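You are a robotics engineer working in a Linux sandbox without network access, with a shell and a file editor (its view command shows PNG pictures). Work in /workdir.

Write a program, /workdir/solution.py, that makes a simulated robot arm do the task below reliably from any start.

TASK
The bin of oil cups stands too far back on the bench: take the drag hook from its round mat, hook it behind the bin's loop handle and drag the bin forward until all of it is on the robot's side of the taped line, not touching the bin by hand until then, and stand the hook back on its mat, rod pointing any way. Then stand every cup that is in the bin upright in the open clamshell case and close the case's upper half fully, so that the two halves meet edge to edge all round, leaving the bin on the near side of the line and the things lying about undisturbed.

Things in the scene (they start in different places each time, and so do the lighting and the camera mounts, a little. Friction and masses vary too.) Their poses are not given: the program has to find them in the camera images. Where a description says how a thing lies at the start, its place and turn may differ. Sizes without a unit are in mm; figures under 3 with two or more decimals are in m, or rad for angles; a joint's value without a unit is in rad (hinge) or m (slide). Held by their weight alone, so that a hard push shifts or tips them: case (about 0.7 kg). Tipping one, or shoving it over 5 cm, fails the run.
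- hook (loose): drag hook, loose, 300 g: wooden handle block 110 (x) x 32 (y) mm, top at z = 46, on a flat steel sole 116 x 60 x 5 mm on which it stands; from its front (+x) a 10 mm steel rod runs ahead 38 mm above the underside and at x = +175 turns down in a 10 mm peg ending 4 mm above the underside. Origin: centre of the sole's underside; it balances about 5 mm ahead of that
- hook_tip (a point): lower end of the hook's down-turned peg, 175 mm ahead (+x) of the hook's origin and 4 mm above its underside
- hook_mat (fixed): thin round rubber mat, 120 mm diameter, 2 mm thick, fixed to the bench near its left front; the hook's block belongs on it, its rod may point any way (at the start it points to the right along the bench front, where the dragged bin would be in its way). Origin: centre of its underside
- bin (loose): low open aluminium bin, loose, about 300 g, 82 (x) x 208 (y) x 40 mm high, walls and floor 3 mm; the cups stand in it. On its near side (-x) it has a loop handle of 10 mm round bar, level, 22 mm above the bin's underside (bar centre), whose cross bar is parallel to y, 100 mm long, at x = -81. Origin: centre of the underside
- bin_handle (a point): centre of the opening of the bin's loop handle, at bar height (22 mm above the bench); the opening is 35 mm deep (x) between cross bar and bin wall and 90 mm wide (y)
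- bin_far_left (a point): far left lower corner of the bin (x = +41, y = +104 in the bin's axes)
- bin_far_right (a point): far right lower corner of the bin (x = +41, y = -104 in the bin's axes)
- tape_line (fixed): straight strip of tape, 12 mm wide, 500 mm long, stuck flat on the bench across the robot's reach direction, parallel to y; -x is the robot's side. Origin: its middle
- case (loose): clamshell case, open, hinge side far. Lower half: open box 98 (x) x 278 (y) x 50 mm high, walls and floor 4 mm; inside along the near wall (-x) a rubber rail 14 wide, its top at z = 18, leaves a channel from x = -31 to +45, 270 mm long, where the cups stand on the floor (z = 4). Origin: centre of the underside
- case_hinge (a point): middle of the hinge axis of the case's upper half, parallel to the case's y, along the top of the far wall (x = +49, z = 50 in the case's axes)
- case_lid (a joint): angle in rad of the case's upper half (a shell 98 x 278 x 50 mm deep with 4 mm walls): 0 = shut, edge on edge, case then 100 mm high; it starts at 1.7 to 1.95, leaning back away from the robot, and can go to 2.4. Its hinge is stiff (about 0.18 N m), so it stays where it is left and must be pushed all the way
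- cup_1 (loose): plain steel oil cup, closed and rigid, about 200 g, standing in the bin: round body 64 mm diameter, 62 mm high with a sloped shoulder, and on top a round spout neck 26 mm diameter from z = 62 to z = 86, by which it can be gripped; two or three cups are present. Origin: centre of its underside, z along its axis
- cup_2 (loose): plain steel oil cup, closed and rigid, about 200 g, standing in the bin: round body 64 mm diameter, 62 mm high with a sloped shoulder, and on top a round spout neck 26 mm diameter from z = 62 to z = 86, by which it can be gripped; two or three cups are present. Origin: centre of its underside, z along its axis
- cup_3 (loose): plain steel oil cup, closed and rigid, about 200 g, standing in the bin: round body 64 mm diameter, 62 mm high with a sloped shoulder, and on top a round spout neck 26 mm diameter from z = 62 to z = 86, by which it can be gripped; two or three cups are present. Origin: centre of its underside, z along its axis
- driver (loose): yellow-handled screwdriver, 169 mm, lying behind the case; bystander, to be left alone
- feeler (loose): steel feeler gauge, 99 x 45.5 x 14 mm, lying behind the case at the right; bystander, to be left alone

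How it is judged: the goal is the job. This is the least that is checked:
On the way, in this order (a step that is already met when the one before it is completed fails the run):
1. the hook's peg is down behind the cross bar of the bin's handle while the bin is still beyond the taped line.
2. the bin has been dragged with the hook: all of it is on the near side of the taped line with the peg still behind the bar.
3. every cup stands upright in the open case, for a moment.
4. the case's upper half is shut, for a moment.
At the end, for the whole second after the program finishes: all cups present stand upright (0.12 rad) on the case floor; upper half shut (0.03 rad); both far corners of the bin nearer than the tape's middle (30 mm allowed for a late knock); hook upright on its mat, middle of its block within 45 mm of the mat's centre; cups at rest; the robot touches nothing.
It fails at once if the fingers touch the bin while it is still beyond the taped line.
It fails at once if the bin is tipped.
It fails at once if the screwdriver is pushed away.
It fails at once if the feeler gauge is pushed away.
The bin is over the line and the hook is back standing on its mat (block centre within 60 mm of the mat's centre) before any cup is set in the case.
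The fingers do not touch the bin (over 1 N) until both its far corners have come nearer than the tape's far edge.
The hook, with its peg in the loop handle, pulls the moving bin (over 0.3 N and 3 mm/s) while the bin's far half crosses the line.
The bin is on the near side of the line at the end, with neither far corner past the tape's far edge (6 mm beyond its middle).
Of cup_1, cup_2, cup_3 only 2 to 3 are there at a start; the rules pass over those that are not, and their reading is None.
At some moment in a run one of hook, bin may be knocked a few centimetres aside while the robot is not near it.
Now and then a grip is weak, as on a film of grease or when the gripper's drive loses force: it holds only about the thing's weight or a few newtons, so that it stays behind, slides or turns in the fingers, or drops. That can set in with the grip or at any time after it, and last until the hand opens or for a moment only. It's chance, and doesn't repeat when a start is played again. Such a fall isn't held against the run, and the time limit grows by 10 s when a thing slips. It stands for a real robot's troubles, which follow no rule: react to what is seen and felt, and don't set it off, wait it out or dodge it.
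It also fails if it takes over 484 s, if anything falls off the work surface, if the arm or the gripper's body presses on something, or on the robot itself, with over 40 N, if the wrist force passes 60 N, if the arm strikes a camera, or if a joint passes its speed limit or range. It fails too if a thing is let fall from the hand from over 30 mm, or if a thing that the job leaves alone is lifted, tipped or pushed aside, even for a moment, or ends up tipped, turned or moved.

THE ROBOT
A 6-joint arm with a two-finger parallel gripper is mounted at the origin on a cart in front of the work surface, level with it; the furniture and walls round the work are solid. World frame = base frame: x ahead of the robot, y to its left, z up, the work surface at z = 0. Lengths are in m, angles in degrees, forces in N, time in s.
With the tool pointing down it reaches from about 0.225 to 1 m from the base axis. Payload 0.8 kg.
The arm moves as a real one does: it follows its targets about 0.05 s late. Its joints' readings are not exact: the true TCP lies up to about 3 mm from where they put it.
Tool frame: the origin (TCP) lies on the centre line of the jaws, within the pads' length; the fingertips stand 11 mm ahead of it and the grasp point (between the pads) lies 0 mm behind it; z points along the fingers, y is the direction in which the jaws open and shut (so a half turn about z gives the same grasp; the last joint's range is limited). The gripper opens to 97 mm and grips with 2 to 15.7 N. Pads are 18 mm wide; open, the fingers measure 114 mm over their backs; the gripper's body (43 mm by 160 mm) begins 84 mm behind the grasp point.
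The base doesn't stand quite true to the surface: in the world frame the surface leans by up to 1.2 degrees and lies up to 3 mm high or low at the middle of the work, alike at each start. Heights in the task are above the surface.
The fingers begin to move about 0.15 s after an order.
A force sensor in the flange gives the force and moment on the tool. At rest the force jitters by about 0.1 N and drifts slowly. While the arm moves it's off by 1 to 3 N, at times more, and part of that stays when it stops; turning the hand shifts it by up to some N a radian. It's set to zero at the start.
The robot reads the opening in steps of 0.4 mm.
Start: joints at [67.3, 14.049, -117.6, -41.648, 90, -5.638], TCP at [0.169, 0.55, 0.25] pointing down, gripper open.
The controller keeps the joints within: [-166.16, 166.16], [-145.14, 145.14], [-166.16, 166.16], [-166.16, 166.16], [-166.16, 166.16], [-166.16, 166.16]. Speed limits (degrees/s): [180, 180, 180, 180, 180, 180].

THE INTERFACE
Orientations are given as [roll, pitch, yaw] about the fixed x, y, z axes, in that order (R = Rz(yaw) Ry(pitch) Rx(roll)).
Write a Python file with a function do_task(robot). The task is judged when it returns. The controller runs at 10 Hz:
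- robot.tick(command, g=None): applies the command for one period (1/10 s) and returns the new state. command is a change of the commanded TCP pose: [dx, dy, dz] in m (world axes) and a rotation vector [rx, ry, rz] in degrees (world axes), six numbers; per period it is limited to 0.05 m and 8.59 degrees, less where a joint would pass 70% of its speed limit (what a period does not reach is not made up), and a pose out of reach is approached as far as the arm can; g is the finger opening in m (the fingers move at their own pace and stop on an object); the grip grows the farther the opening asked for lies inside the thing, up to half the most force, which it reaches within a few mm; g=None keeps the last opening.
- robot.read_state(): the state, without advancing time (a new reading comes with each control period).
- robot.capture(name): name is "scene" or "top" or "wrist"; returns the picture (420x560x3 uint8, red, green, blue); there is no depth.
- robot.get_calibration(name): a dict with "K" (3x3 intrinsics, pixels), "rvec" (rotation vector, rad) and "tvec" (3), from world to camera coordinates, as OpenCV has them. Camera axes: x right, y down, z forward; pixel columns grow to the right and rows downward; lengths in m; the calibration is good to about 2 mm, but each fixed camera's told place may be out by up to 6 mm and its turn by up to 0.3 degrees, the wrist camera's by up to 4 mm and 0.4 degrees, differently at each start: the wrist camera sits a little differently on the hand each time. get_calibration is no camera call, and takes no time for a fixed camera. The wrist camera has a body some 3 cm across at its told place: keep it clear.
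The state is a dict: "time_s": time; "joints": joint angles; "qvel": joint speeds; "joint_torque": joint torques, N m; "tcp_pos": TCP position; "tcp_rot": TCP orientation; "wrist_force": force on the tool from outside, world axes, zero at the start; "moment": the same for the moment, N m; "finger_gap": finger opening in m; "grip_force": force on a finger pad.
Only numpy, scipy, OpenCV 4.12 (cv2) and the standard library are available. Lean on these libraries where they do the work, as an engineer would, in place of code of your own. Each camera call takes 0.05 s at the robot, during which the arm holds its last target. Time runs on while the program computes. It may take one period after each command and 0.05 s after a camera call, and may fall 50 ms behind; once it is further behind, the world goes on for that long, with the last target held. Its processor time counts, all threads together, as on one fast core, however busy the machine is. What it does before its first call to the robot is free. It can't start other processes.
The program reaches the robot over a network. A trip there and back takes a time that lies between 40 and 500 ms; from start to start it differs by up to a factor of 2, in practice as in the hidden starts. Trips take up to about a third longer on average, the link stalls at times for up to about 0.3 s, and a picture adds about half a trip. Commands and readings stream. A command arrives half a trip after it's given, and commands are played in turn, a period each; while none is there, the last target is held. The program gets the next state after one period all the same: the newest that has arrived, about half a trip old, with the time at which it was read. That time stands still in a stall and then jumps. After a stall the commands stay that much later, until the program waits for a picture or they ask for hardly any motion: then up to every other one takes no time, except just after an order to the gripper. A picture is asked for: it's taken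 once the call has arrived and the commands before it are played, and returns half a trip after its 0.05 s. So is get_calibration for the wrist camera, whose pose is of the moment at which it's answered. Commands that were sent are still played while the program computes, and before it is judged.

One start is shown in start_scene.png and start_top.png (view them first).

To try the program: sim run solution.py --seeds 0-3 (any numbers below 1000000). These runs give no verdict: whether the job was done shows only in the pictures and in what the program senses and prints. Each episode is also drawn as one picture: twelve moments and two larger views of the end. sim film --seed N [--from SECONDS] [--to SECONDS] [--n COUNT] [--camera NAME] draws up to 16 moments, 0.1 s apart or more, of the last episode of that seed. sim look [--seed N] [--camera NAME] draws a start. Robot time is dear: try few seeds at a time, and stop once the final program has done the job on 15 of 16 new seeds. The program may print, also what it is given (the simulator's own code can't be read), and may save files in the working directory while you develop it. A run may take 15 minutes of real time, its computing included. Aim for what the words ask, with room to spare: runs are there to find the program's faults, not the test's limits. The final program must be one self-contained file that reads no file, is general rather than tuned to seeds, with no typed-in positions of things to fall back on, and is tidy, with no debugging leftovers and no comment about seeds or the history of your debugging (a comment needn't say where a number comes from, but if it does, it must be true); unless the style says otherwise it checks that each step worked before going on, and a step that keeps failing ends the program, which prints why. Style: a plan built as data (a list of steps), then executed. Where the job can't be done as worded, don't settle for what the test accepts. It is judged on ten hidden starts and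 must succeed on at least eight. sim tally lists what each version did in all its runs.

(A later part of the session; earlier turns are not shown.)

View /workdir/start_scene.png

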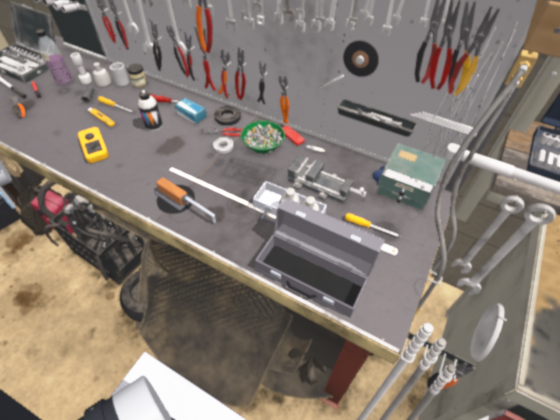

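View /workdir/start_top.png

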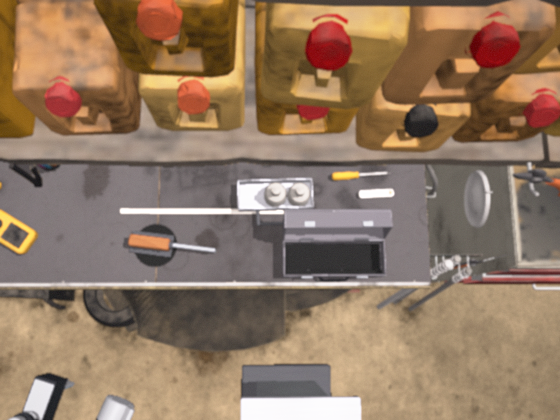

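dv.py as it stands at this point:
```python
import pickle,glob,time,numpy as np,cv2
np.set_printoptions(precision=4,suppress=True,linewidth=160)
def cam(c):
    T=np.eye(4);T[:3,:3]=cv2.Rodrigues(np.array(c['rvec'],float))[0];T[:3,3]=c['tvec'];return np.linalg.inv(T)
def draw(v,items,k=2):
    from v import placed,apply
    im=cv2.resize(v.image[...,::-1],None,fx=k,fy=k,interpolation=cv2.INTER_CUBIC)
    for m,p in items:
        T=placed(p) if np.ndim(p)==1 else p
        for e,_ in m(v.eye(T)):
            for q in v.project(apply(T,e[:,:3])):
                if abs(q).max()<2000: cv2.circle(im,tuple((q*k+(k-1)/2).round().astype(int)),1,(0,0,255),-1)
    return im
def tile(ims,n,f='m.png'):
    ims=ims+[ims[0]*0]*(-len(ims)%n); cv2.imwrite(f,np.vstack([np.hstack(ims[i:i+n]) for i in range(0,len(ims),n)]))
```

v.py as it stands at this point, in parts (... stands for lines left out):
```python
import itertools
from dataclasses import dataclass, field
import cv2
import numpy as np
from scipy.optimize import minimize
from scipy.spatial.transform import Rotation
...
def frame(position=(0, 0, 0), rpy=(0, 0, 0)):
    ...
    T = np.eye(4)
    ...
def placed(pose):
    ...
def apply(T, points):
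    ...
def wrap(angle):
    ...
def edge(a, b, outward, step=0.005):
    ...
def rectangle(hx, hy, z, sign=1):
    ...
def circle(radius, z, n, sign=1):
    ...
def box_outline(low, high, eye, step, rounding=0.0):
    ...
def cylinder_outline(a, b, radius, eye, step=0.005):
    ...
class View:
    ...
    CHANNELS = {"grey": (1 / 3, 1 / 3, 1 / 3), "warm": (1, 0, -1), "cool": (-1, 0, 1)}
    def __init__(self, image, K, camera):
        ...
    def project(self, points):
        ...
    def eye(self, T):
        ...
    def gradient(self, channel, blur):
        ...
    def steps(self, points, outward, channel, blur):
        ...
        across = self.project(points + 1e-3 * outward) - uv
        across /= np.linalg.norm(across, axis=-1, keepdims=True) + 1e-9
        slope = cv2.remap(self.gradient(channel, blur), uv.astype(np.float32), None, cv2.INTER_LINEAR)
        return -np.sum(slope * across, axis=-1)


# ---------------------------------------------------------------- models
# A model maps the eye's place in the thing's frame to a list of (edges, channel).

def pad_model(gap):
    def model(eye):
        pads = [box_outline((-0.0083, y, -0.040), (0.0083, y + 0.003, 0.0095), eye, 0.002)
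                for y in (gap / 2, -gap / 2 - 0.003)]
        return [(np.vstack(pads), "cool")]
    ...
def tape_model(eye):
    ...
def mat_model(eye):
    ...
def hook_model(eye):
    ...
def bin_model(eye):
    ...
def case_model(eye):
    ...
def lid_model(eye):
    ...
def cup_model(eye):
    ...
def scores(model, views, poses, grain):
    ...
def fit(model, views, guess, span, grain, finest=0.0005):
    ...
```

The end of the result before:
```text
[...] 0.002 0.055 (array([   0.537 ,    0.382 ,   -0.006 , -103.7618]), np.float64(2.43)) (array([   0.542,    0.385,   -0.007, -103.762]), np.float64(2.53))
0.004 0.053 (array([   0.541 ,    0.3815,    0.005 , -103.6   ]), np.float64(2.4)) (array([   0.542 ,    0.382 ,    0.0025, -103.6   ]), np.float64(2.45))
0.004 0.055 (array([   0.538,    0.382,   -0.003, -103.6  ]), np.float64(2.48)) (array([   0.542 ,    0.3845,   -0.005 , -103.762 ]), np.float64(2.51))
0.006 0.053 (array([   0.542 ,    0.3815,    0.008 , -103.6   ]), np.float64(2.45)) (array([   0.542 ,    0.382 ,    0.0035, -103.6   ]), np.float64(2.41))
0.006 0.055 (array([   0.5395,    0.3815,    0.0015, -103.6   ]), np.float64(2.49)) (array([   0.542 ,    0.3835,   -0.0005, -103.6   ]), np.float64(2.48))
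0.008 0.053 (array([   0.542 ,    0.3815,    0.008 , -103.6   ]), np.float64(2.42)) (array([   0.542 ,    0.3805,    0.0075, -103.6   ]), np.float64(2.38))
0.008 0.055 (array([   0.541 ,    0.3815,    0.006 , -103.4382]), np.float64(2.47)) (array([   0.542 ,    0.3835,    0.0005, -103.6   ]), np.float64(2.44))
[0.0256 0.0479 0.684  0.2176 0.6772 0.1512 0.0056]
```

```bash
cd /workdir; cat > solution.py <<'E'
"""Drag the bin over the line with the hook, move its cups into the case, shut the case.

Things are found by fitting edge models of their known shapes to the pictures: roughly
in the two fixed cameras, exactly in the wrist camera. The job itself is the list PLAN
at the end of the file. A pose is (x, y, z, roll, pitch, yaw), in m and degrees.
"""
import copy
import itertools
from dataclasses import dataclass
from typing import Callable, Optional

import cv2
import numpy as np
from scipy.spatial.transform import Rotation

PERIOD = 0.1
FULLY_OPEN = 0.097
FINGERTIP = 0.011                       # how far the fingertips stand ahead of the TCP
PAD_HALF_WIDTH = 0.009
WRIST_RANGE = 158.0                     # part of the last joint's range that is used

HOOK_WIDTH = 0.032
HOOK_GRIP = np.array([0.005, 0.0, 0.022])       # TCP in the hook's frame
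PEG_TIP = np.array([0.175, 0.0, 0.004])
PEG_CLEARANCE = 0.008                   # peg tip above the bench while dragging
BIN_FAR_CORNERS = np.array([[0.041, 0.104, 0.0], [0.041, -0.104, 0.0]])
PEG_IN_LOOP_X, PEG_AT_BAR_X = -0.0585, -0.071   # in the bin's frame
TAPE_HALF_WIDTH = 0.006
DRAG_MARGIN, LEAST_MARGIN = 0.028, 0.006        # bin's far corners to the tape's near edge
DRAG_STRIDE = 0.022

NECK_WIDTH = 0.026
CUP_GRIP_Z = 0.077
BIN_FLOOR, CASE_FLOOR = 0.003, 0.004
CHANNEL_X = 0.007
CASE_SLOTS_Y = (-0.082, 0.0, 0.082)
HINGE = (0.049, 0.0, 0.050)
LID_LENGTH, LID_DEPTH = 0.098, 0.050


class Trouble(Exception):
    """A step did not work; the plan goes back and tries again."""


# ------------------------------------------------------------------ geometry

def pose_of(position=(0, 0, 0), roll=0.0, pitch=0.0, yaw=0.0):
    return np.array([*position, roll, pitch, yaw], float)


def pointing_down(position, yaw):
    return pose_of(position, 180.0, 0.0, yaw)


def rotation(pose):
    return Rotation.from_euler("xyz", np.asarray(pose)[..., 3:], degrees=True)


def matrix(pose):
    T = np.eye(4)
    T[:3, :3], T[:3, 3] = rotation(pose).as_matrix(), pose[:3]
    return T


def to_world(pose, points):
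    return rotation(pose).apply(points) + pose[:3]


def to_local(pose, points):
    return rotation(pose).inv().apply(np.asarray(points) - pose[:3])


def wrap(angle):
    return (angle + 180.0) % 360.0 - 180.0


def apart(a, b):
    """Horizontal distance between two points or poses."""
    return float(np.hypot(a[0] - b[0], a[1] - b[1]))


# ------------------------------------------------------------------ edge models
# An edge sample is a row (point, direction in which the picture's level drops). A model
# maps the camera's place in the thing's frame to a list of (samples, colour channel).

def edge(a, b, outward, step=0.005):
    a, b = np.array(a, float), np.array(b, float)
    n = max(2, int(np.linalg.norm(b - a) / step))
    t = (np.arange(n)[:, None] + 0.5) / n
    return np.hstack([a + t * (b - a), np.tile(outward, (n, 1))])


def rectangle(hx, hy, z, sign=1):
    sides = [edge((s * hx, -hy, z), (s * hx, hy, z), (s * sign, 0, 0)) for s in (-1, 1)]
    ends = [edge((-hx, s * hy, z), (hx, s * hy, z), (0, s * sign, 0), 0.003) for s in (-1, 1)]
    return np.vstack(sides + ends)


def circle(radius, z, n, sign=1):
    a = np.linspace(0, 2 * np.pi, n, endpoint=False)
    radial = np.c_[np.cos(a), np.sin(a), np.zeros(n)]
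    return np.hstack([radius * radial + (0, 0, z), sign * radial])


def box_outline(low, high, eye, step, rounding=0.0):
    """The edges that bound the picture of a box with rounded edges."""
    ends, rows = np.array([np.add(low, rounding), np.subtract(high, rounding)]), []
    for (i, j), si, sj in itertools.product(((0, 1), (0, 2), (1, 2)), (0, 1), (0, 1)):
        facing = [(2 * s - 1) * (eye[k] - ends[s, k]) > 0 for k, s in ((i, si), (j, sj))]
        if facing[0] != facing[1]:
            a, b = ends.copy()
            a[i], a[j] = b[i], b[j] = ends[si, i], ends[sj, j]
            outward = np.cross(b - a, eye - a)
            outward *= np.sign(outward @ (a - ends.mean(axis=0))) / np.linalg.norm(outward)
            rows.append(edge(a + rounding * outward, b + rounding * outward, outward, step))
    return np.vstack(rows)


def cylinder_outline(a, b, radius, eye, step=0.005):
    """The two straight sides of the picture of a cylinder."""
    a, b = np.array(a, float), np.array(b, float)
    across = np.cross(b - a, eye - a)
    across /= np.linalg.norm(across)
    return np.vstack([edge(a + radius * n, b + radius * n, n, step) for n in (across, -across)])


def pad_model(gap):
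    def model(eye):
        pads = [box_outline((-0.0083, y, -0.040), (0.0083, y + 0.003, 0.0095), eye, 0.002)
                for y in (gap / 2, -gap / 2 - 0.003)]
        return [(np.vstack(pads), "cool")]
    return model


def tape_model(eye):
    return [(rectangle(TAPE_HALF_WIDTH, 0.25, 0.0), "grey")]


def mat_model(eye):
    return [(circle(0.060, 0.002, 60, -1), "grey")]


def hook_model(eye):
    return [(box_outline((-0.055, -0.016, 0.005), (0.055, 0.016, 0.046), eye, 0.003, 0.006), "warm"),
            (cylinder_outline((0.068, 0, 0.038), (0.175, 0, 0.038), 0.005, eye), "grey")]


def bin_model(eye):
    return [(rectangle(0.041, 0.104, 0.040), "grey")]


def case_model(eye):
    """The lower half: its rim, and what can be seen of the dark floor and rail."""
    floor = rectangle(0.045, 0.135, CASE_FLOOR, -1)
    floor[floor[:, 0] < -0.031, 2] = 0.018
    at_rim = floor[:, :3] + (eye - floor[:, :3]) * (0.050 - floor[:, 2:3]) / (eye[2] - floor[:, 2:3])
    floor = floor[(np.abs(at_rim[:, :2]) < (0.045, 0.135)).all(axis=1)]
    outside = rectangle(0.049, 0.139, 0.050)
    rim = np.vstack([rectangle(0.045, 0.135, 0.050, -1), outside[outside[:, 3] <= 0]])
    return [(np.vstack([rim, floor]), "grey")]


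def lid_model(eye):
    """The front wall of the upper half, which faces up while it is open; origin at the hinge."""
    x = -LID_LENGTH
    sides = [edge((x, -0.139, z), (x, 0.139, z), (0, 0, s)) for z, s in ((0, -1), (LID_DEPTH, 1))]
    ends = [edge((x, s * 0.139, 0), (x, s * 0.139, LID_DEPTH), (0, s, 0), 0.002) for s in (-1, 1)]
    return [(np.vstack(sides + ends), "grey")]


def cup_model(eye):
    return [(np.vstack([circle(0.013, 0.086, 37), circle(0.0255, 0.049, 47)]), "grey")]


def group_model(members):
    """One model, in the world frame, of several (model, pose)."""
    def model(eye):
        return [(np.hstack([to_world(pose, e[:, :3]), rotation(pose).apply(e[:, 3:])]), channel)
                for member, pose in members for e, channel in member(to_local(pose, eye))]
    return model


# ------------------------------------------------------------------ model fitting

class View:
    """A picture with its camera: K, and the camera's pose as a matrix."""

    CHANNELS = {"grey": (1 / 3, 1 / 3, 1 / 3), "warm": (1, 0, -1), "cool": (-1, 0, 1)}

    def __init__(self, image, K, camera):
        self.image, self.K, self.camera = image, K, camera
        self.clear = np.ones(image.shape[:2], np.float32)
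        self._gradients = {}

    def relative_to(self, pose):
        """The same view, with the frame of pose as its world."""
        view = copy.copy(self)
        view.camera = np.linalg.inv(matrix(pose)) @ self.camera
        return view

    def eye(self, pose):
        return to_local(pose, self.camera[:3, 3])

    def project(self, points):
        local = (points - self.camera[:3, 3]) @ (self.camera[:3, :3] @ self.K.T)
        return local[..., :2] / np.maximum(local[..., 2:], 1e-3)

    def hide(self, points):
        """Leave out the part of the picture that a convex body covers."""
        hull = cv2.convexHull(self.project(points).round().astype(np.int32))
        cv2.fillConvexPoly(self.clear, hull, 0.0)

    def gradient(self, channel, blur):
        if (channel, blur) not in self._gradients:
            plane = self.image.astype(np.float32) @ np.float32(self.CHANNELS[channel])
            plane = cv2.GaussianBlur(plane, (0, 0), blur) * np.float32(2.5 * np.hypot(blur, 1.0))
            rows, columns = np.gradient(plane)
            self._gradients[channel, blur] = np.dstack([columns, rows]) * self.clear[..., None]
        return self._gradients[channel, blur]

    def drops(self, points, outward, channel, blur):
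        """Drop in level across each edge sample; the arrays are (poses, samples, 3)."""
        uv = self.project(points)
        across = self.project(points + 1e-3 * outward) - uv
        slope = cv2.remap(self.gradient(channel, blur), uv.astype(np.float32), None, cv2.INTER_LINEAR)
        along = slope[..., 0] * across[..., 0] + slope[..., 1] * across[..., 1]
        return -along / (np.hypot(across[..., 0], across[..., 1]) + 1e-9)


def scores(model, views, poses, grain):
    """How well the model's edges lie on the pictures' at each pose; grain is the detail, in m."""
    turns = rotation(poses).as_matrix().transpose(0, 2, 1)
    total, count = np.zeros(len(poses)), 0
    for view in views:
        eye = view.eye(poses.mean(axis=0))
        blur = max(1, round(0.8 * grain * view.K[0, 0] / np.linalg.norm(eye)))
        for edges, channel in model(eye):
            edges = edges[::max(1, int(grain / 0.002))]
            count += len(edges)
            for first in range(0, len(poses), 500):
                part = slice(first, first + 500)
                points = edges[:, :3] @ turns[part] + poses[part, None, :3]
                drops = view.drops(points, edges[:, 3:] @ turns[part], channel, blur)
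                total[part] += np.arcsinh(drops / 10).sum(axis=1)
    return total / count


def grid(axes):
    return np.stack(np.meshgrid(*axes), axis=-1).reshape(-1, 6)


def fit(model, views, guess, span, grain, finest=0.0005):
    """The best pose within guess +- span, by ever finer grids, and its score."""
    best = np.array(guess, float)
    low, high = best - span, best + span
    radius = max(np.linalg.norm(e[:, :3], axis=1).max() for e, _ in model(views[0].eye(best)))
    unit = np.repeat([1.0, np.degrees(1 / radius)], 3)
    reach = np.ceil(span / (grain * unit))
    while True:
        for _ in range(6):
            poses = grid([np.unique(np.clip(b + np.arange(-n, n + 1) * grain * u, lo, hi))
                          for b, n, u, lo, hi in zip(best, reach, unit, low, high)])
            values = scores(model, views, poses, grain)
            best, before = poses[values.argmax()], best
            reach = np.minimum(reach, 1 if np.count_nonzero(span) > 3 else 2)
            if np.array_equal(best, before):
                break
        if grain <= finest:
            return best, values.max()
        grain /= 2


def leeway(x=0.0, y=0.0, z=0.0, roll=0.0, pitch=0.0, yaw=0.0):
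    return np.array([x, y, z, roll, pitch, yaw])


def find(name, model, views, guess, span, grain, least=1.0):
    pose, score = fit(model, views, guess, span, grain)
    if score < least:
        raise Trouble(f"cannot make out the {name} (score {score:.2f})")
    return pose


def find_cups(views, holder, centre, half_x, half_y):
    """World poses of the upright cups about a point of the holder's frame."""
    views = [view.relative_to(holder) for view in views]
    across, along = (np.arange(-h, h + 1e-6, 0.002) for h in (half_x, half_y))
    poses = grid([centre[0] + across, centre[1] + along, centre[2], 0, 0, 0])
    values, cups = scores(cup_model, views, poses, 0.002), []
    while values.max() > 0.5:
        cup, score = fit(cup_model, views, poses[values.argmax()], leeway(0.004, 0.004), 0.001)
        if score > 0.9:
            cups.append(pose_of(to_world(holder, cup[:3]), yaw=holder[5]))
        values[np.linalg.norm(poses[:, :2] - cup[:2], axis=1) < 0.055] = 0
    return cups


# ------------------------------------------------------------------ the robot

class Arm:
    """Smooth moves of the commanded pose, the fingers, and guarded descents."""

    def __init__(self, robot):
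        self.robot = robot
        self.state = robot.read_state()
        self.pose = self.measured()
        self.pose[3] %= 360.0
        self.held_width = None

    def measured(self):
        return np.r_[self.state["tcp_pos"], self.state["tcp_rot"]]

    def step_to(self, pose, opening=None):
        turn = (rotation(pose) * rotation(self.pose).inv()).as_rotvec(degrees=True)
        self.state = self.robot.tick([*(pose[:3] - self.pose[:3]), *turn], opening)
        self.pose = np.array(pose)
        if self.held_width and self.state["finger_gap"] < self.held_width - 0.008:
            self.held_width = None
            raise Trouble("the thing slipped out of the fingers")

    def wait(self, periods):
        for _ in range(periods):
            self.step_to(self.pose)

    def settle(self):
        """Return once the commands sent have been played and the arm is seen at rest."""
        self.wait(2)
        self.robot.get_calibration("wrist")     # answered only after the commands before it
        for _ in range(10):
            self.wait(1)
            if np.abs(self.state["qvel"]).max() < 0.7:
                break

    def follow(self, path, seconds):
        """Go along path(s), s from 0 to 1, starting and ending gently."""
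        n = int(np.ceil(seconds / PERIOD)) + 2
        for s in (1 - np.cos(np.linspace(0, np.pi, n + 1)[1:])) / 2:
            self.step_to(path(s))

    def move(self, goal, speed=0.2, pivot=(0, 0, 0)):
        """Move so that the point pivot of the tool's frame goes in a straight line."""
        start = self.pose
        a, b = to_world(start, pivot), to_world(goal, pivot)

        def path(s):
            pose = start + s * (goal - start)
            pose[:3] = a + s * (b - a) - rotation(pose).apply(pivot)
            return pose

        distance = max(np.linalg.norm(b - a), np.linalg.norm(goal[:3] - start[:3]))
        self.follow(path, max(distance / speed, np.abs(goal[3:] - start[3:]).max() / (250 * speed)))

    def move_exactly(self, goal, speed=0.2):
        """Move, then take out what the readings say is left over."""
        self.move(goal, speed)
        self.settle()
        error = goal[:3] - self.state["tcp_pos"]
        if np.linalg.norm(error) > 0.02:
            raise Trouble("the arm did not get where it was sent")
        self.pose[:3] -= error
        self.step_to(goal)

    def move_to_height(self, z, speed=0.1):
        self.move(np.r_[self.pose[:2], z, self.pose[3:]], speed)

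    def travel(self, goal, height):
        """Up to a safe height, across, and down to goal."""
        height = max(height, goal[2])
        if self.pose[2] < height - 0.02:
            self.move_to_height(height, 0.15)
        self.move(np.r_[goal[:2], height, goal[3:]])
        if goal[2] < height:
            self.move(goal, 0.15)

    def descend(self, z, force, speed=0.008):
        """Creep down to z, unless pushed back with force first. Tells whether it was."""
        self.settle()
        rest = self.state["wrist_force"][2]
        steps = max(0, int(np.ceil((self.pose[2] - z) / (speed * PERIOD))))
        for k in range(steps + 8):
            self.step_to(np.r_[self.pose[:2], max(z, self.pose[2] - speed * PERIOD), self.pose[3:]])
            if self.state["wrist_force"][2] - rest > force:
                self.step_to(np.r_[self.pose[:2], self.state["tcp_pos"][2], self.pose[3:]])
                self.settle()
                return True
        return False

    def set_fingers(self, opening):
        self.held_width = None
        self.step_to(self.pose, opening)
        self.settle()
        for _ in range(15):
            gap = self.state["finger_gap"]
            self.wait(3)
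            if abs(self.state["finger_gap"] - gap) < 0.0005:
                break

    def grip(self, name, width):
        self.set_fingers(0.0)
        gap, force = self.state["finger_gap"], self.state["grip_force"]
        if abs(gap - width) > 0.004 or force < 5.0:
            self.set_fingers(width + 0.025)
            raise Trouble(f"bad grip on the {name} ({gap * 1000:.0f} mm, {force:.1f} N)")
        self.held_width = width

    def reachable(self, position, yaw):
        """The tool pointing down at position, turned as near to yaw as the last joint allows."""
        bearing = np.degrees(np.arctan2(position[1], position[0]))
        return pointing_down(position, bearing + np.clip(wrap(yaw - bearing), -WRIST_RANGE, WRIST_RANGE))


class Cameras:
    """Takes pictures, and keeps the cameras' poses as corrected from what they show."""

    def __init__(self, arm):
        self.arm, self.robot = arm, arm.robot
        self.told = {name: self.calibration(name) for name in ("top", "scene", "wrist")}
        self.fixed_poses = {name: self.told[name][1] for name in ("top", "scene")}
        self.mount = np.linalg.inv(matrix(arm.measured())) @ self.told["wrist"][1]

    def calibration(self, name):
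        told = self.robot.get_calibration(name)
        T = np.eye(4)
        T[:3, :3], T[:3, 3] = Rotation.from_rotvec(told["rvec"]).as_matrix(), told["tvec"]
        return np.array(told["K"], float), np.linalg.inv(T)

    def in_hand(self):
        """A wrist picture with the tool's frame as its world."""
        return View(self.robot.capture("wrist"), self.told["wrist"][0], self.mount)

    def wrist(self):
        self.arm.wait(4)
        view = self.in_hand()
        self.arm.wait(1)
        inner = self.arm.state["finger_gap"] / 2 - 0.001
        for side in (-1, 1):
            finger = itertools.product((-0.011, 0.011), (side * inner, side * (inner + 0.011)), (-0.084, 0.012))
            view.hide(np.array(list(finger)))
        view.camera = matrix(self.arm.measured()) @ self.mount
        return view

    def fixed(self):
        return [View(self.robot.capture(name), self.told[name][0], camera)
                for name, camera in self.fixed_poses.items()]

    def calibrate_wrist(self):
        """Shift the wrist camera so that the finger pads are seen where they are."""
        model = pad_model(self.arm.state["finger_gap"])
        pads = find("finger pads", model, [self.in_hand()], pose_of(), leeway(0.007, 0.007, 0.007), 0.001)
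        self.mount = np.linalg.inv(matrix(pads)) @ self.mount

    def calibrate_fixed(self, views, members):
        """Shift the fixed cameras, and their views, to agree with things measured from the wrist."""
        for name, view in zip(self.fixed_poses, views):
            seen, _ = fit(group_model(members), [view], pose_of(), leeway(0.02, 0.02), 0.002)
            self.fixed_poses[name] = view.camera = view.relative_to(seen).camera


# ------------------------------------------------------------------ the job

class Job:
    """What is known about the bench, and the actions that the plan is made of."""

    def __init__(self, robot):
        self.arm = Arm(robot)
        self.cameras = Cameras(self.arm)
        self.first_views = None
        self.tape = self.mat = self.hook = self.bin = self.case = None
        self.bin_cups, self.case_cups, self.cup_count = [], [], 0
        self.holding = None             # None, "hook" or "cup"
        self.hook_in_hand = None        # the hook's pose in the tool's frame
        self.hooked = False
        self.peg_y = self.peg_goal = None
        self.lid_shut = False

    # ---- what is known

    def bench_z(self, y):
        """Height of the leaning bench, from the heights at which the case and the bin stand."""
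        slope = np.clip((self.bin[2] - self.case[2]) / (self.bin[1] - self.case[1]), -0.021, 0.021)
        return self.bin[2] + slope * (y - self.bin[1])

    def bin_margin(self):
        return self.tape[0] - TAPE_HALF_WIDTH - to_world(self.bin, BIN_FAR_CORNERS)[:, 0].max()

    def bin_is_over(self):
        return self.bin_margin() > LEAST_MARGIN

    def hook_is_home(self):
        return self.holding != "hook" and apart(self.hook, self.mat) < 0.03

    def hook_work_is_done(self):
        return self.bin_is_over() and self.hook_is_home()

    def cups_are_moved(self):
        return len(self.case_cups) >= self.cup_count and not self.bin_cups

    def lid_is_shut(self):
        return self.lid_shut

    # ---- looking

    def survey(self):
        """Find everything roughly, anywhere on the part of the bench that the arm reaches."""
        self.cameras.calibrate_wrist()
        views = self.first_views = self.cameras.fixed()
        middle = pose_of((0.62, 0.1, 0.0))
        self.mat = find("mat", mat_model, views, middle, leeway(0.2, 0.45), 0.008, 0.8)
        self.bin = find("bin", bin_model, views, middle, leeway(0.2, 0.45, yaw=15), 0.008, 0.8)
        self.case = find("case", case_model, views, middle, leeway(0.2, 0.45, yaw=15), 0.008, 0.7)
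        self.hook = find("hook", hook_model, views, self.mat, leeway(0.1, 0.1, yaw=180), 0.008)
        between = pose_of((self.mat[:3] + self.bin[:3]) / 2 + (0.03, 0, 0))
        self.tape = find("tape", tape_model, views, between, leeway(0.09, 0.2), 0.004, 0.8)

    def look_from(self, thing, offset, yaw, height):
        """A wrist picture with the TCP at an offset in the thing's frame."""
        self.arm.step_to(self.arm.pose, FULLY_OPEN)
        self.arm.travel(self.arm.reachable(to_world(thing, offset), thing[5] + yaw), height)
        return self.cameras.wrist()

    def measure_case(self):
        """The case's pose and the cups that stand in it."""
        views = [self.look_from(self.case, (0.0, y, 0.205), 90, 0.2) for y in (0.03, -0.03)]
        rough = find("case", case_model, views, self.case, leeway(0.02, 0.02, yaw=4), 0.004, 0.5)
        self.case = find("case", case_model, views, rough, leeway(0.005, 0.005, 0.012, yaw=2), 0.002, 0.8)
        self.case_cups = find_cups(views, self.case, (CHANNEL_X, 0, CASE_FLOOR), 0.008, 0.106)

    def measure_bin(self):
        """The bin's pose and the cups that stand in it."""
        for _ in range(3):
            view = self.look_from(self.bin, (0.025, 0.02, 0.18), 90, 0.18)
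            before = self.bin
            self.bin = find("bin", bin_model, [view], before, leeway(0.08, 0.08, yaw=25), 0.006, 0.7)
            if apart(before, self.bin) < 0.02:
                break
        views = [view, self.look_from(self.bin, (-0.025, -0.03, 0.18), 90, 0.18)]
        self.bin = find("bin", bin_model, views, self.bin, leeway(0.005, 0.005, 0.012, yaw=2), 0.002, 1.3)
        self.bin_cups = find_cups(views, self.bin, (0, 0, BIN_FLOOR), 0.008, 0.072)
        self.cup_count = max(self.cup_count, len(self.bin_cups))

    def align_cameras(self):
        """Tie the fixed cameras to the wrist's measurements, then fix the tape and the mat."""
        if self.cup_count < 2:
            raise Trouble("fewer than two cups seen in the bin")
        views = self.first_views
        self.cameras.calibrate_fixed(views, [(case_model, self.case), (bin_model, self.bin)])
        self.tape[2], self.mat[2] = self.bench_z(self.tape[1]), self.bench_z(self.mat[1])
        self.tape = find("tape", tape_model, views, self.tape, leeway(0.015, 0.02), 0.002, 0.8)
        self.mat = find("mat", mat_model, views, self.mat, leeway(0.015, 0.015), 0.002, 0.8)

    def track_bin(self, views, expected):
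        """The bin's pose as the fixed cameras show it."""
        return find("bin", bin_model, views, expected, leeway(0.14, 0.08, yaw=25), 0.004)

    def track_hook(self, views):
        guess = pose_of((*self.hook[:2], self.mat[2]), yaw=self.hook[5])
        hook, score = fit(hook_model, views, guess, leeway(0.08, 0.08, yaw=30), 0.006)
        if score < 1.8:
            guess = pose_of(((self.mat[0] + self.tape[0]) / 2, (self.mat[1] + self.bin[1]) / 2, self.mat[2]))
            hook = find("hook", hook_model, views, guess, leeway(0.2, 0.25, yaw=180), 0.008, 1.5)
        self.hook = hook

    def check_bench(self):
        """With the hand above the case: the bin is still over the line, the hook on its mat."""
        self.arm.travel(self.arm.reachable(to_world(self.case, (0, -0.03, 0.205)), self.arm.pose[5]), 0.2)
        views = self.cameras.fixed()
        self.track_hook(views)
        self.bin = self.track_bin(views, self.bin)
        if not self.bin_is_over():
            raise Trouble("the bin is not on the near side of the line")
        if not self.hook_is_home():
            raise Trouble("the hook is off its mat")

    # ---- the hook

    def measure_hook(self):
        self.track_hook(self.cameras.fixed())
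        for _ in range(3):
            view = self.look_from(self.hook, (0.01, 0, 0.15), 0, 0.15)
            before = self.hook
            self.hook = find("hook", hook_model, [view], before, leeway(0.08, 0.08, yaw=30), 0.004, 1.3)
            if apart(before, self.hook) < 0.02:
                return

    def take_hook(self):
        self.measure_hook()
        self.arm.step_to(self.arm.pose, 0.06)
        grasp = self.arm.reachable(to_world(self.hook, HOOK_GRIP + (0, 0, 0.002)), self.hook[5])
        self.arm.move_exactly(grasp + leeway(z=0.045), 0.15)
        self.arm.move(grasp, 0.06)
        self.arm.grip("hook", HOOK_WIDTH)
        self.holding = "hook"
        self.hook_in_hand = pose_of(HOOK_GRIP * (-1, 1, 1), roll=180)
        self.hook_in_hand = self.see_hook_in_hand()
        self.arm.move_to_height(grasp[2] + 0.015, 0.04)
        self.check_hook_in_hand()

    def see_hook_in_hand(self):
        view = self.cameras.in_hand()
        span = leeway(0.04, 0, 0.02, pitch=20)
        rough = find("hook in the hand", hook_model, [view], self.hook_in_hand, span, 0.003, 0.7)
        return fit(hook_model, [view], rough, leeway(0.003, 0.003, 0.003, pitch=2, yaw=2), 0.001)[0]

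    def check_hook_in_hand(self):
        self.arm.wait(1)
        before, self.hook_in_hand = self.hook_in_hand, self.see_hook_in_hand()
        change = np.abs(self.hook_in_hand - before)
        if change[:3].max() > 0.005 or change[4] > 4:
            raise Trouble(f"the hook slipped in the fingers ({change[:3].max() * 1000:.0f} mm, {change[4]:.0f} deg)")

    def peg_in_hand(self):
        return to_world(self.hook_in_hand, PEG_TIP)

    def move_peg(self, point, yaw, speed):
        """Bring the peg's tip to a point, in a straight line, with the rod turning to yaw."""
        goal, peg = pointing_down((0, 0, 0), yaw), self.peg_in_hand()
        goal[:3] = point - to_world(goal, peg)
        self.arm.move(goal, speed, peg)

    def peg(self):
        return to_world(self.arm.pose, self.peg_in_hand())

    def plan_drag(self):
        """Where along the bar to pull, and to what point, for the bin to end up square to the
        line and between the case and the mat. A towed body turns towards its track."""
        right = to_world(self.case, [(-0.049, 0.139, 0), (0.085, 0.139, 0)])[:, 1].max() + 0.104 + 0.025
        left = self.mat[1] - 0.060 - 0.104 - 0.015
        y = np.clip(self.bin[1], right, left) if right < left else max((right + left) / 2, right - 0.015)
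        x = self.tape[0] - TAPE_HALF_WIDTH - DRAG_MARGIN - 0.041
        pull = max(self.bin[0] - x, 0.02)
        sideways = np.clip(y - self.bin[1], -0.35 * pull, 0.35 * pull)
        cups = [to_local(self.bin, cup[:3])[1] for cup in self.bin_cups]
        weight_y = 0.2 * sum(cups) / (0.3 + 0.2 * len(cups))
        turned_share = 1 - np.exp(-pull / 0.12)
        lead = np.arctan2(sideways, pull) + np.radians(self.bin[5]) * (1 - 1 / turned_share)
        self.peg_y = np.clip(weight_y - PEG_AT_BAR_X * np.tan(np.clip(lead, -0.6, 0.6)), -0.028, 0.028)
        self.peg_goal = np.array([self.bin[0] - pull + PEG_AT_BAR_X, self.bin[1] + sideways + self.peg_y])

    def hook_handle(self):
        self.plan_drag()
        loop = to_world(self.bin, (PEG_IN_LOOP_X, self.peg_y, PEG_CLEARANCE))
        passes_cups = self.peg()[0] > loop[0] + 0.02
        lift = np.array([0, 0, 0.1 if passes_cups else 0.045])
        self.move_peg(np.r_[self.peg()[:2], loop[2]] + lift, self.arm.pose[5], 0.08)
        self.move_peg(loop + lift, 0.0, 0.15)
        self.check_hook_in_hand()
        seen = self.track_bin(self.cameras.fixed(), self.bin)
        if apart(seen, self.bin) > 0.008 or abs(seen[5] - self.bin[5]) > 5:
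            self.bin = seen
            raise Trouble("the bin has moved since it was measured")
        self.move_peg(loop + (0, 0, 0.025), 0.0, 0.08)
        self.hooked = True
        if self.arm.descend(self.arm.pose[2] - 0.025, 4.0, 0.02):
            raise Trouble("the peg came down on something")
        self.check_hook_in_hand()

    def drag_bin(self):
        """Pull in short strides, watching the hook in the fingers, until the bin is well over."""
        goal = np.r_[self.peg_goal, self.peg()[2]]
        for _ in range(3):
            start = self.peg()
            strides = int(np.ceil(apart(start, goal) / DRAG_STRIDE))
            for point in np.linspace(start, goal, strides + 1)[1:]:
                self.move_peg(point, 0.0, 0.04)
                self.check_hook_in_hand()
            self.bin = self.track_bin(self.cameras.fixed(), self.bin)
            if abs(to_local(self.bin, self.peg())[0] - PEG_AT_BAR_X) > 0.015:
                raise Trouble("the bin did not follow the hook")
            if self.bin_margin() > DRAG_MARGIN - 0.01:
                return
            goal[0] -= DRAG_MARGIN - self.bin_margin()
        if not self.bin_is_over():
            raise Trouble("the bin is not over the line")

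    def set_hook_down(self):
        self.arm.move_to_height(self.mat[2] + 0.002 + self.hook_in_hand[2] + 0.01, 0.08)
        self.arm.descend(self.mat[2] + HOOK_GRIP[2] - 0.001, 5.0)
        self.hook = pose_of((*to_world(self.arm.pose, self.hook_in_hand[:3])[:2], self.mat[2]), yaw=self.arm.pose[5])
        self.let_go(0.055)

    def stand_hook(self):
        """Lift the hook clear and stand it on its mat, the rod pointing away from the robot."""
        if self.hooked:
            self.move_peg(self.peg() + (0.01, 0, 0), 0.0, 0.04)
            self.hooked = False
        height = self.mat[2] + HOOK_GRIP[2] + 0.1
        self.arm.move_to_height(height)
        bin_end = to_world(self.bin, [(-0.041, 0.104, 0), (0.041, 0.104, 0)])[:, 1].max()
        aside = np.clip(bin_end + 0.055 - self.mat[1], 0.0, 0.02)
        above = pointing_down((0, 0, 0), 5.0)
        above[:3] = self.mat[:3] + (0, aside, 0) - to_world(above, self.hook_in_hand[:3])
        above[2] = height
        self.arm.move(above, 0.15)
        self.set_hook_down()

    def rescue_hook(self):
        """The block hangs beyond the bench's edge: swing it round the peg and set it down."""
        self.hooked = False
        self.move_peg(self.peg() + (0.008, 0, 0), 0.0, 0.05)
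        self.arm.move_to_height(max(self.arm.pose[2], self.mat[2] + self.hook_in_hand[2] + 0.015), 0.05)
        self.move_peg(self.peg(), -80.0, 0.12)
        self.set_hook_down()

    # ---- the cups

    def free_slot(self):
        """The case's y for the next cup: far from the bin first, and clear of those in it."""
        taken = np.array([to_local(self.case, cup[:3])[1] for cup in self.case_cups] + [np.inf])
        for y in CASE_SLOTS_Y:
            if np.abs(taken - y).min() > 0.07:
                return y
        room = np.linspace(-0.098, 0.098, 99)
        return room[np.abs(room[:, None] - taken).min(axis=1).argmax()]

    def take_cup(self):
        if not self.bin_is_over():
            raise Trouble("the bin is not on the near side of the line")
        if not self.bin_cups:
            raise Trouble("a cup is neither in the bin nor upright in the case")
        cup = min(self.bin_cups, key=lambda cup: cup[1])
        self.arm.step_to(self.arm.pose, 0.052)
        grasp = self.arm.reachable(cup[:3] + (0, 0, CUP_GRIP_Z), cup[5] + 90)
        self.arm.move_exactly(grasp + leeway(z=0.035), 0.15)
        self.arm.move(grasp, 0.05)
        self.arm.grip("cup", NECK_WIDTH)
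        self.holding = "cup"
        self.bin_cups = [other for other in self.bin_cups if other is not cup]
        self.arm.move_to_height(grasp[2] + 0.068, 0.06)

    def place_cup(self):
        """Carry the cup in over the case's end, clear of the lid, and stand it in the channel."""
        slot, yaw = self.free_slot(), self.case[5] + 90

        def cup_at(x, y, z):
            return self.arm.reachable(to_world(self.case, (x, y, z + CUP_GRIP_Z)), yaw)

        in_the_way = any(to_local(self.case, cup[:3])[1] > slot for cup in self.case_cups)
        height = 0.105 if in_the_way else 0.072
        entry = np.clip(to_local(self.case, self.arm.pose[:3])[1], slot, 0.18)
        self.arm.move_to_height(cup_at(0, 0, height)[2])
        self.arm.move(cup_at(0.0, entry, height), 0.12)
        self.arm.move_exactly(cup_at(0.0, slot, height), 0.12)
        self.arm.move(cup_at(0.002, slot, 0.042), 0.05)
        self.arm.move(cup_at(CHANNEL_X, slot, 0.024), 0.03)
        self.arm.descend(cup_at(0, slot, CASE_FLOOR - 0.002)[2], 3.0)
        self.let_go(0.045)
        count = len(self.case_cups)
        self.measure_case()
        if len(self.case_cups) <= count:
            raise Trouble("the cup does not stand in the case")

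    def check_cups(self):
        if not self.cups_are_moved():
            raise Trouble("not all cups stand in the case")

    # ---- the lid

    def lid_push_pose(self, angle, reach):
        """The tool's pose when the fingers touch the back of the lid, which stands at angle.
        While the lid leans back they bear on its outer edge, later on its top at reach."""
        lid = pose_of(HINGE, pitch=angle)
        if angle > 90:
            touch = to_world(lid, (-LID_LENGTH, 0, LID_DEPTH)) - (0, 0, LID_LENGTH - reach)
        else:
            touch = to_world(lid, (-reach, 0, LID_DEPTH))
        return pointing_down(to_world(self.case, touch + (PAD_HALF_WIDTH, 0, FINGERTIP)), self.case[5])

    def shut_lid(self):
        view = self.look_from(self.case, (0.02, 0, 0.215), 0, 0.21).relative_to(self.case)
        lid, score = fit(lid_model, [view], pose_of(HINGE, pitch=75), leeway(pitch=65), 0.002)
        angle = (lid[4] if score > 0.7 else 115.0) + 8.0
        self.arm.step_to(self.arm.pose, 0.04)

        def path(s):
            """The fingers creep towards the lid's free edge, so that friction helps to shut it."""
            return self.lid_push_pose(angle + s * (5.0 - angle), 0.074 + 0.012 * s)

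        self.arm.travel(path(0), 0.2)
        self.arm.follow(path, angle / 18.0)
        shut = self.lid_push_pose(0.0, 0.086)
        self.arm.move(np.r_[shut[:2], self.arm.pose[2:]], 0.02)
        pressed = self.arm.descend(shut[2] - 0.006, 7.0, 0.003)
        proud = self.arm.state["tcp_pos"][2] - shut[2]
        self.arm.move_to_height(0.2)
        if not pressed or proud > 0.004:
            raise Trouble(f"the lid did not come down on the case ({proud * 1000:.0f} mm proud)")
        self.lid_shut = True

    # ---- between steps

    def let_go(self, opening):
        self.holding, self.hooked = None, False
        self.arm.set_fingers(opening)
        self.arm.move_to_height(max(self.arm.pose[2] + 0.04, 0.13))

    def recover(self):
        """After trouble: end with the hand empty, open and up."""
        if self.holding == "hook" and self.arm.held_width:
            if self.hooked:
                self.rescue_hook()
            elif self.arm.pose[2] < self.mat[2] + HOOK_GRIP[2] + 0.025:
                self.set_hook_down()
            else:
                self.stand_hook()
        else:
            self.let_go(0.055)


# ------------------------------------------------------------------ the plan

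@dataclass(frozen=True)
class Step:
    name: str
    action: Callable
    skip_if: Optional[Callable] = None      # the step is not needed
    retry_from: Optional[str] = None        # where to go on after trouble, if not at the step itself


def cup_steps(n):
    look = f"look in the bin for cup {n}"
    return [
        Step(f"check the bench before cup {n}", Job.check_bench, Job.cups_are_moved, "measure the bin"),
        Step(look, Job.measure_bin, Job.cups_are_moved),
        Step(f"take cup {n}", Job.take_cup, Job.cups_are_moved, "count the cups in the case"),
        Step(f"stand cup {n} in the case", Job.place_cup, lambda job: job.holding != "cup",
             "count the cups in the case"),
    ]


PLAN = [
    Step("survey the bench", Job.survey),
    Step("measure the case", Job.measure_case),
    Step("count the cups in the bin", Job.measure_bin),
    Step("align the fixed cameras", Job.align_cameras, retry_from="count the cups in the bin"),
    Step("measure the bin", Job.measure_bin, lambda job: job.troubles == 0),
    Step("take the hook", Job.take_hook, Job.hook_work_is_done),
    Step("hook the bin's handle", Job.hook_handle, Job.bin_is_over, "measure the bin"),
    Step("drag the bin over the line", Job.drag_bin, Job.bin_is_over, "measure the bin"),
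    Step("stand the hook on its mat", Job.stand_hook, Job.hook_work_is_done, "take the hook"),
    Step("count the cups in the case", Job.measure_case, Job.lid_is_shut),
    *cup_steps(1), *cup_steps(2), *cup_steps(3),
    Step("check the cups", Job.check_cups, retry_from="count the cups in the case"),
    Step("shut the lid", Job.shut_lid, Job.lid_is_shut),
    Step("check the bench", Job.check_bench, retry_from="measure the bin"),
]
TRIES_PER_STEP = 4


def do_task(robot):
    job = Job(robot)
    job.troubles = 0
    names = [step.name for step in PLAN]
    failures = dict.fromkeys(names, 0)
    index = 0
    while index < len(PLAN):
        step = PLAN[index]
        index += 1
        if step.skip_if and step.skip_if(job):
            continue
        print(f"{job.arm.state['time_s']:6.1f} s  {step.name}")
        try:
            step.action(job)
        except Trouble as trouble:
            print(f"{job.arm.state['time_s']:6.1f} s    trouble: {trouble}")
            failures[step.name] += 1
            job.troubles += 1
            try:
                job.recover()
            except Trouble:
                job.let_go(0.055)
            if failures[step.name] >= TRIES_PER_STEP:
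                print(f"Giving up: '{step.name}' keeps failing: {trouble}")
                return
            index = names.index(step.retry_from or step.name)
    print("Done: bin over the line, hook on its mat, cups in the shut case.")
E
cat > harness.txt <<'E'

# ---- dev harness
import pickle as _pk, time as _tm, traceback as _tb
_do=do_task; _fit=fit; REC=dict(states=[],fits=[],imgs=[]); _cur=[None]
np.set_printoptions(precision=4,suppress=True,linewidth=170)
def fit(model,views,guess,span,grain,finest=0.0005):
    t=_tm.process_time(); p,s=_fit(model,views,guess,span,grain,finest)
    nm=model.__qualname__.split('.')[0]
    if VERB: print('        %s %s %.2f (%.1fs)'%(nm,p,s,_tm.process_time()-t))
    REC['fits'].append((_cur[0].read_state()['time_s'],nm,[(v.image,v.K,v.camera,v.clear>0) for v in views],p,s))
    return p,s
class _R:
    def __init__(s,r): s.r=r; s.read_state=r.read_state; s.get_calibration=r.get_calibration
    def tick(s,c,g=None):
        c,g=INJECT(s,c,g); st=s.r.tick(c,g); REC['states'].append(dict(st,cmd=c,g=g)); return st
    def capture(s,n):
        im=s.r.capture(n); REC['imgs'].append((n,s.r.read_state()['time_s'],im)); return im
_J=Job.__init__; JOB=[None]
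def _ji(self,r): JOB[0]=self; _J(self,r)
Job.__init__=_ji
VERB=True
def INJECT(s,c,g): return c,g
def do_task(robot):
    _cur[0]=robot
    try: _do(_R(robot))
    except Exception: print(_tb.format_exc())
    j=JOB[0]
    try: print('END margin %.3f hook-mat %.3f bin %s case %s cups %s'%(j.bin_margin(),apart(j.hook,j.mat),j.bin[[0,1,2,5]],j.case[[0,1,2,5]],[to_local(j.case,c[:3])[:2] for c in j.case_cups]))
    except Exception: pass
    f='d/r_%d.pkl'%int(_tm.time()*1e3); _pk.dump(REC,open(f,'wb')); print(f)
E
cat solution.py harness.txt > dbg.py; sim run dbg.py --seeds 0
```

```text
seed 0: ran (42.66 s, 2.25 s of it while the program computed)
  peaks (forces smoothed over 0.04 s; joint_speed as a share of its limit): {'wrist_N': 1.39, 'joint_speed': 0.25}
  printed:
       0.0 s  survey the bench
            pad_model [-0.003  0.002 -0.002  0.     0.     0.   ] 2.54 (0.1s)
            mat_model [0.549  0.3715 0.     0.     0.     0.    ] 1.69 (0.0s)
            bin_model [ 0.6835  0.214   0.      0.      0.     -6.5431] 1.91 (0.4s)
            case_model [ 0.5545 -0.174   0.      0.      0.     -7.3854] 1.29 (1.2s)
            hook_model [   0.5455    0.3835    0.        0.        0.     -104.487 ] 2.91 (0.9s)
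            tape_model [0.6608 0.2508 0.     0.     0.     0.    ] 1.83 (0.1s)
       0.0 s  measure the case
            case_model [ 0.5595 -0.169   0.      0.      0.     -6.4623] 1.32 (0.2s)
            case_model [ 0.559  -0.1735 -0.006   0.      0.     -6.6469] 1.80 (0.6s)
      12.1 s  count the cups in the bin
            bin_model [ 0.6835  0.2166  0.      0.      0.     -4.1803] 2.75 (0.1s)
            bin_model [ 0.6835  0.2161  0.      0.      0.     -4.1803] 2.64 (0.2s)
            cup_model [-0.0005  0.001   0.003   0.      0.      0.    ] 1.30 (0.0s)
            cup_model [-0.0045  0.0705  0.003   0.      0.      0.    ] 0.57 (0.0s)
      19.0 s  align the fixed cameras
      19.0 s    trouble: fewer than two cups seen in the bin
      21.3 s  count the cups in the bin
            bin_model [ 0.6835  0.2165  0.      0.      0.     -4.1803] 2.75 (0.1s)
            bin_model [ 0.6835  0.2165  0.      0.      0.     -4.1803] 2.62 (0.2s)
            cup_model [-0.0005  0.0005  0.003   0.      0.      0.    ] 1.25 (0.0s)
            cup_model [-0.0055  0.07    0.003   0.      0.      0.    ] 0.56 (0.0s)
      25.6 s  align the fixed cameras
      25.6 s    trouble: fewer than two cups seen in the bin
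      27.9 s  count the cups in the bin
            bin_model [ 0.6835  0.2165  0.      0.      0.     -4.1803] 2.74 (0.1s)
            bin_model [ 0.6835  0.216   0.      0.      0.     -4.1803] 2.57 (0.1s)
            cup_model [-0.0005  0.0005  0.003   0.      0.      0.    ] 1.20 (0.0s)
            cup_model [-0.0065  0.0705  0.003   0.      0.      0.    ] 0.58 (0.0s)
      32.1 s  align the fixed cameras
      32.1 s    trouble: fewer than two cups seen in the bin
      34.3 s  count the cups in the bin
            bin_model [ 0.6835  0.2171  0.      0.      0.     -4.1803] 2.76 (0.1s)
            bin_model [ 0.684   0.2166  0.0005  0.      0.     -4.1803] 2.60 (0.1s)
            cup_model [-0.001   0.0005  0.003   0.      0.      0.    ] 1.22 (0.0s)
            cup_model [-0.0065  0.07    0.003   0.      0.      0.    ] 0.56 (0.0s)
      38.5 s  align the fixed cameras
      38.5 s    trouble: fewer than two cups seen in the bin
    Giving up: 'align the fixed cameras' keeps failing: fewer than two cups seen in the bin
    END margin -0.078 hook-mat 0.013 bin [ 0.684   0.2166  0.0005 -4.1803] case [ 0.559  -0.1735 -0.006  -6.6469] cups []
    d/r_1799215674988.pkl
seed 0 drawn, picture: /workdir/pics/film_16_0.png
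1 run
```

```bash
cd /workdir; cat > dv.py <<'E'
import pickle,glob,time,sys,numpy as np,cv2
import solution as S
from solution import *
np.set_printoptions(precision=4,suppress=True,linewidth=160)
def load(k=-1): return pickle.load(open(k if isinstance(k,str) else sorted(glob.glob('d/r_*'))[k],'rb'))
def mk(t):
    v=View(*t[:3]); v.clear=t[3].astype('f'); return v
def draw(v,items,k=1.3,txt=''):
    im=cv2.resize(v.image[...,::-1],None,fx=k,fy=k,interpolation=cv2.INTER_CUBIC)
    for m,p in items:
        for e,_ in m(v.eye(p)):
            for q in v.project(to_world(p,e[:,:3])):
                if abs(q).max()<2000: cv2.circle(im,tuple((q*k+(k-1)/2).round().astype(int)),1,(0,0,255),-1)
    cv2.putText(im,txt,(5,18),0,.6,(0,255,255),2)
    return im
def tile(ims,n,f='m.png'):
    ims=ims+[ims[0]*0]*(-len(ims)%n); cv2.imwrite(f,np.vstack([np.hstack(ims[i:i+n]) for i in range(0,len(ims),n)]))
def show(R,names,t0=0,t1=999,n=3,k=1.3,mx=12):
    G={}
    for t,nm,vs,p,s in R['fits']:
        if nm.split('_')[0] in names and t0<=t<=t1:
            for v in vs: G.setdefault((v[0].tobytes(),v[2].tobytes()),[mk(v),[],'%.1f'%t]); g=G[(v[0].tobytes(),v[2].tobytes())]; g[1].append((getattr(S,nm),p)); g[2]+=' %.2f'%s
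    tile([draw(v,it,k,tx) for v,it,tx in list(G.values())[:mx]],n)
E
python3 -c "
from dv import *
show(load(),['cup'],0,26,2,1.6)"
```

View /workdir/m.png

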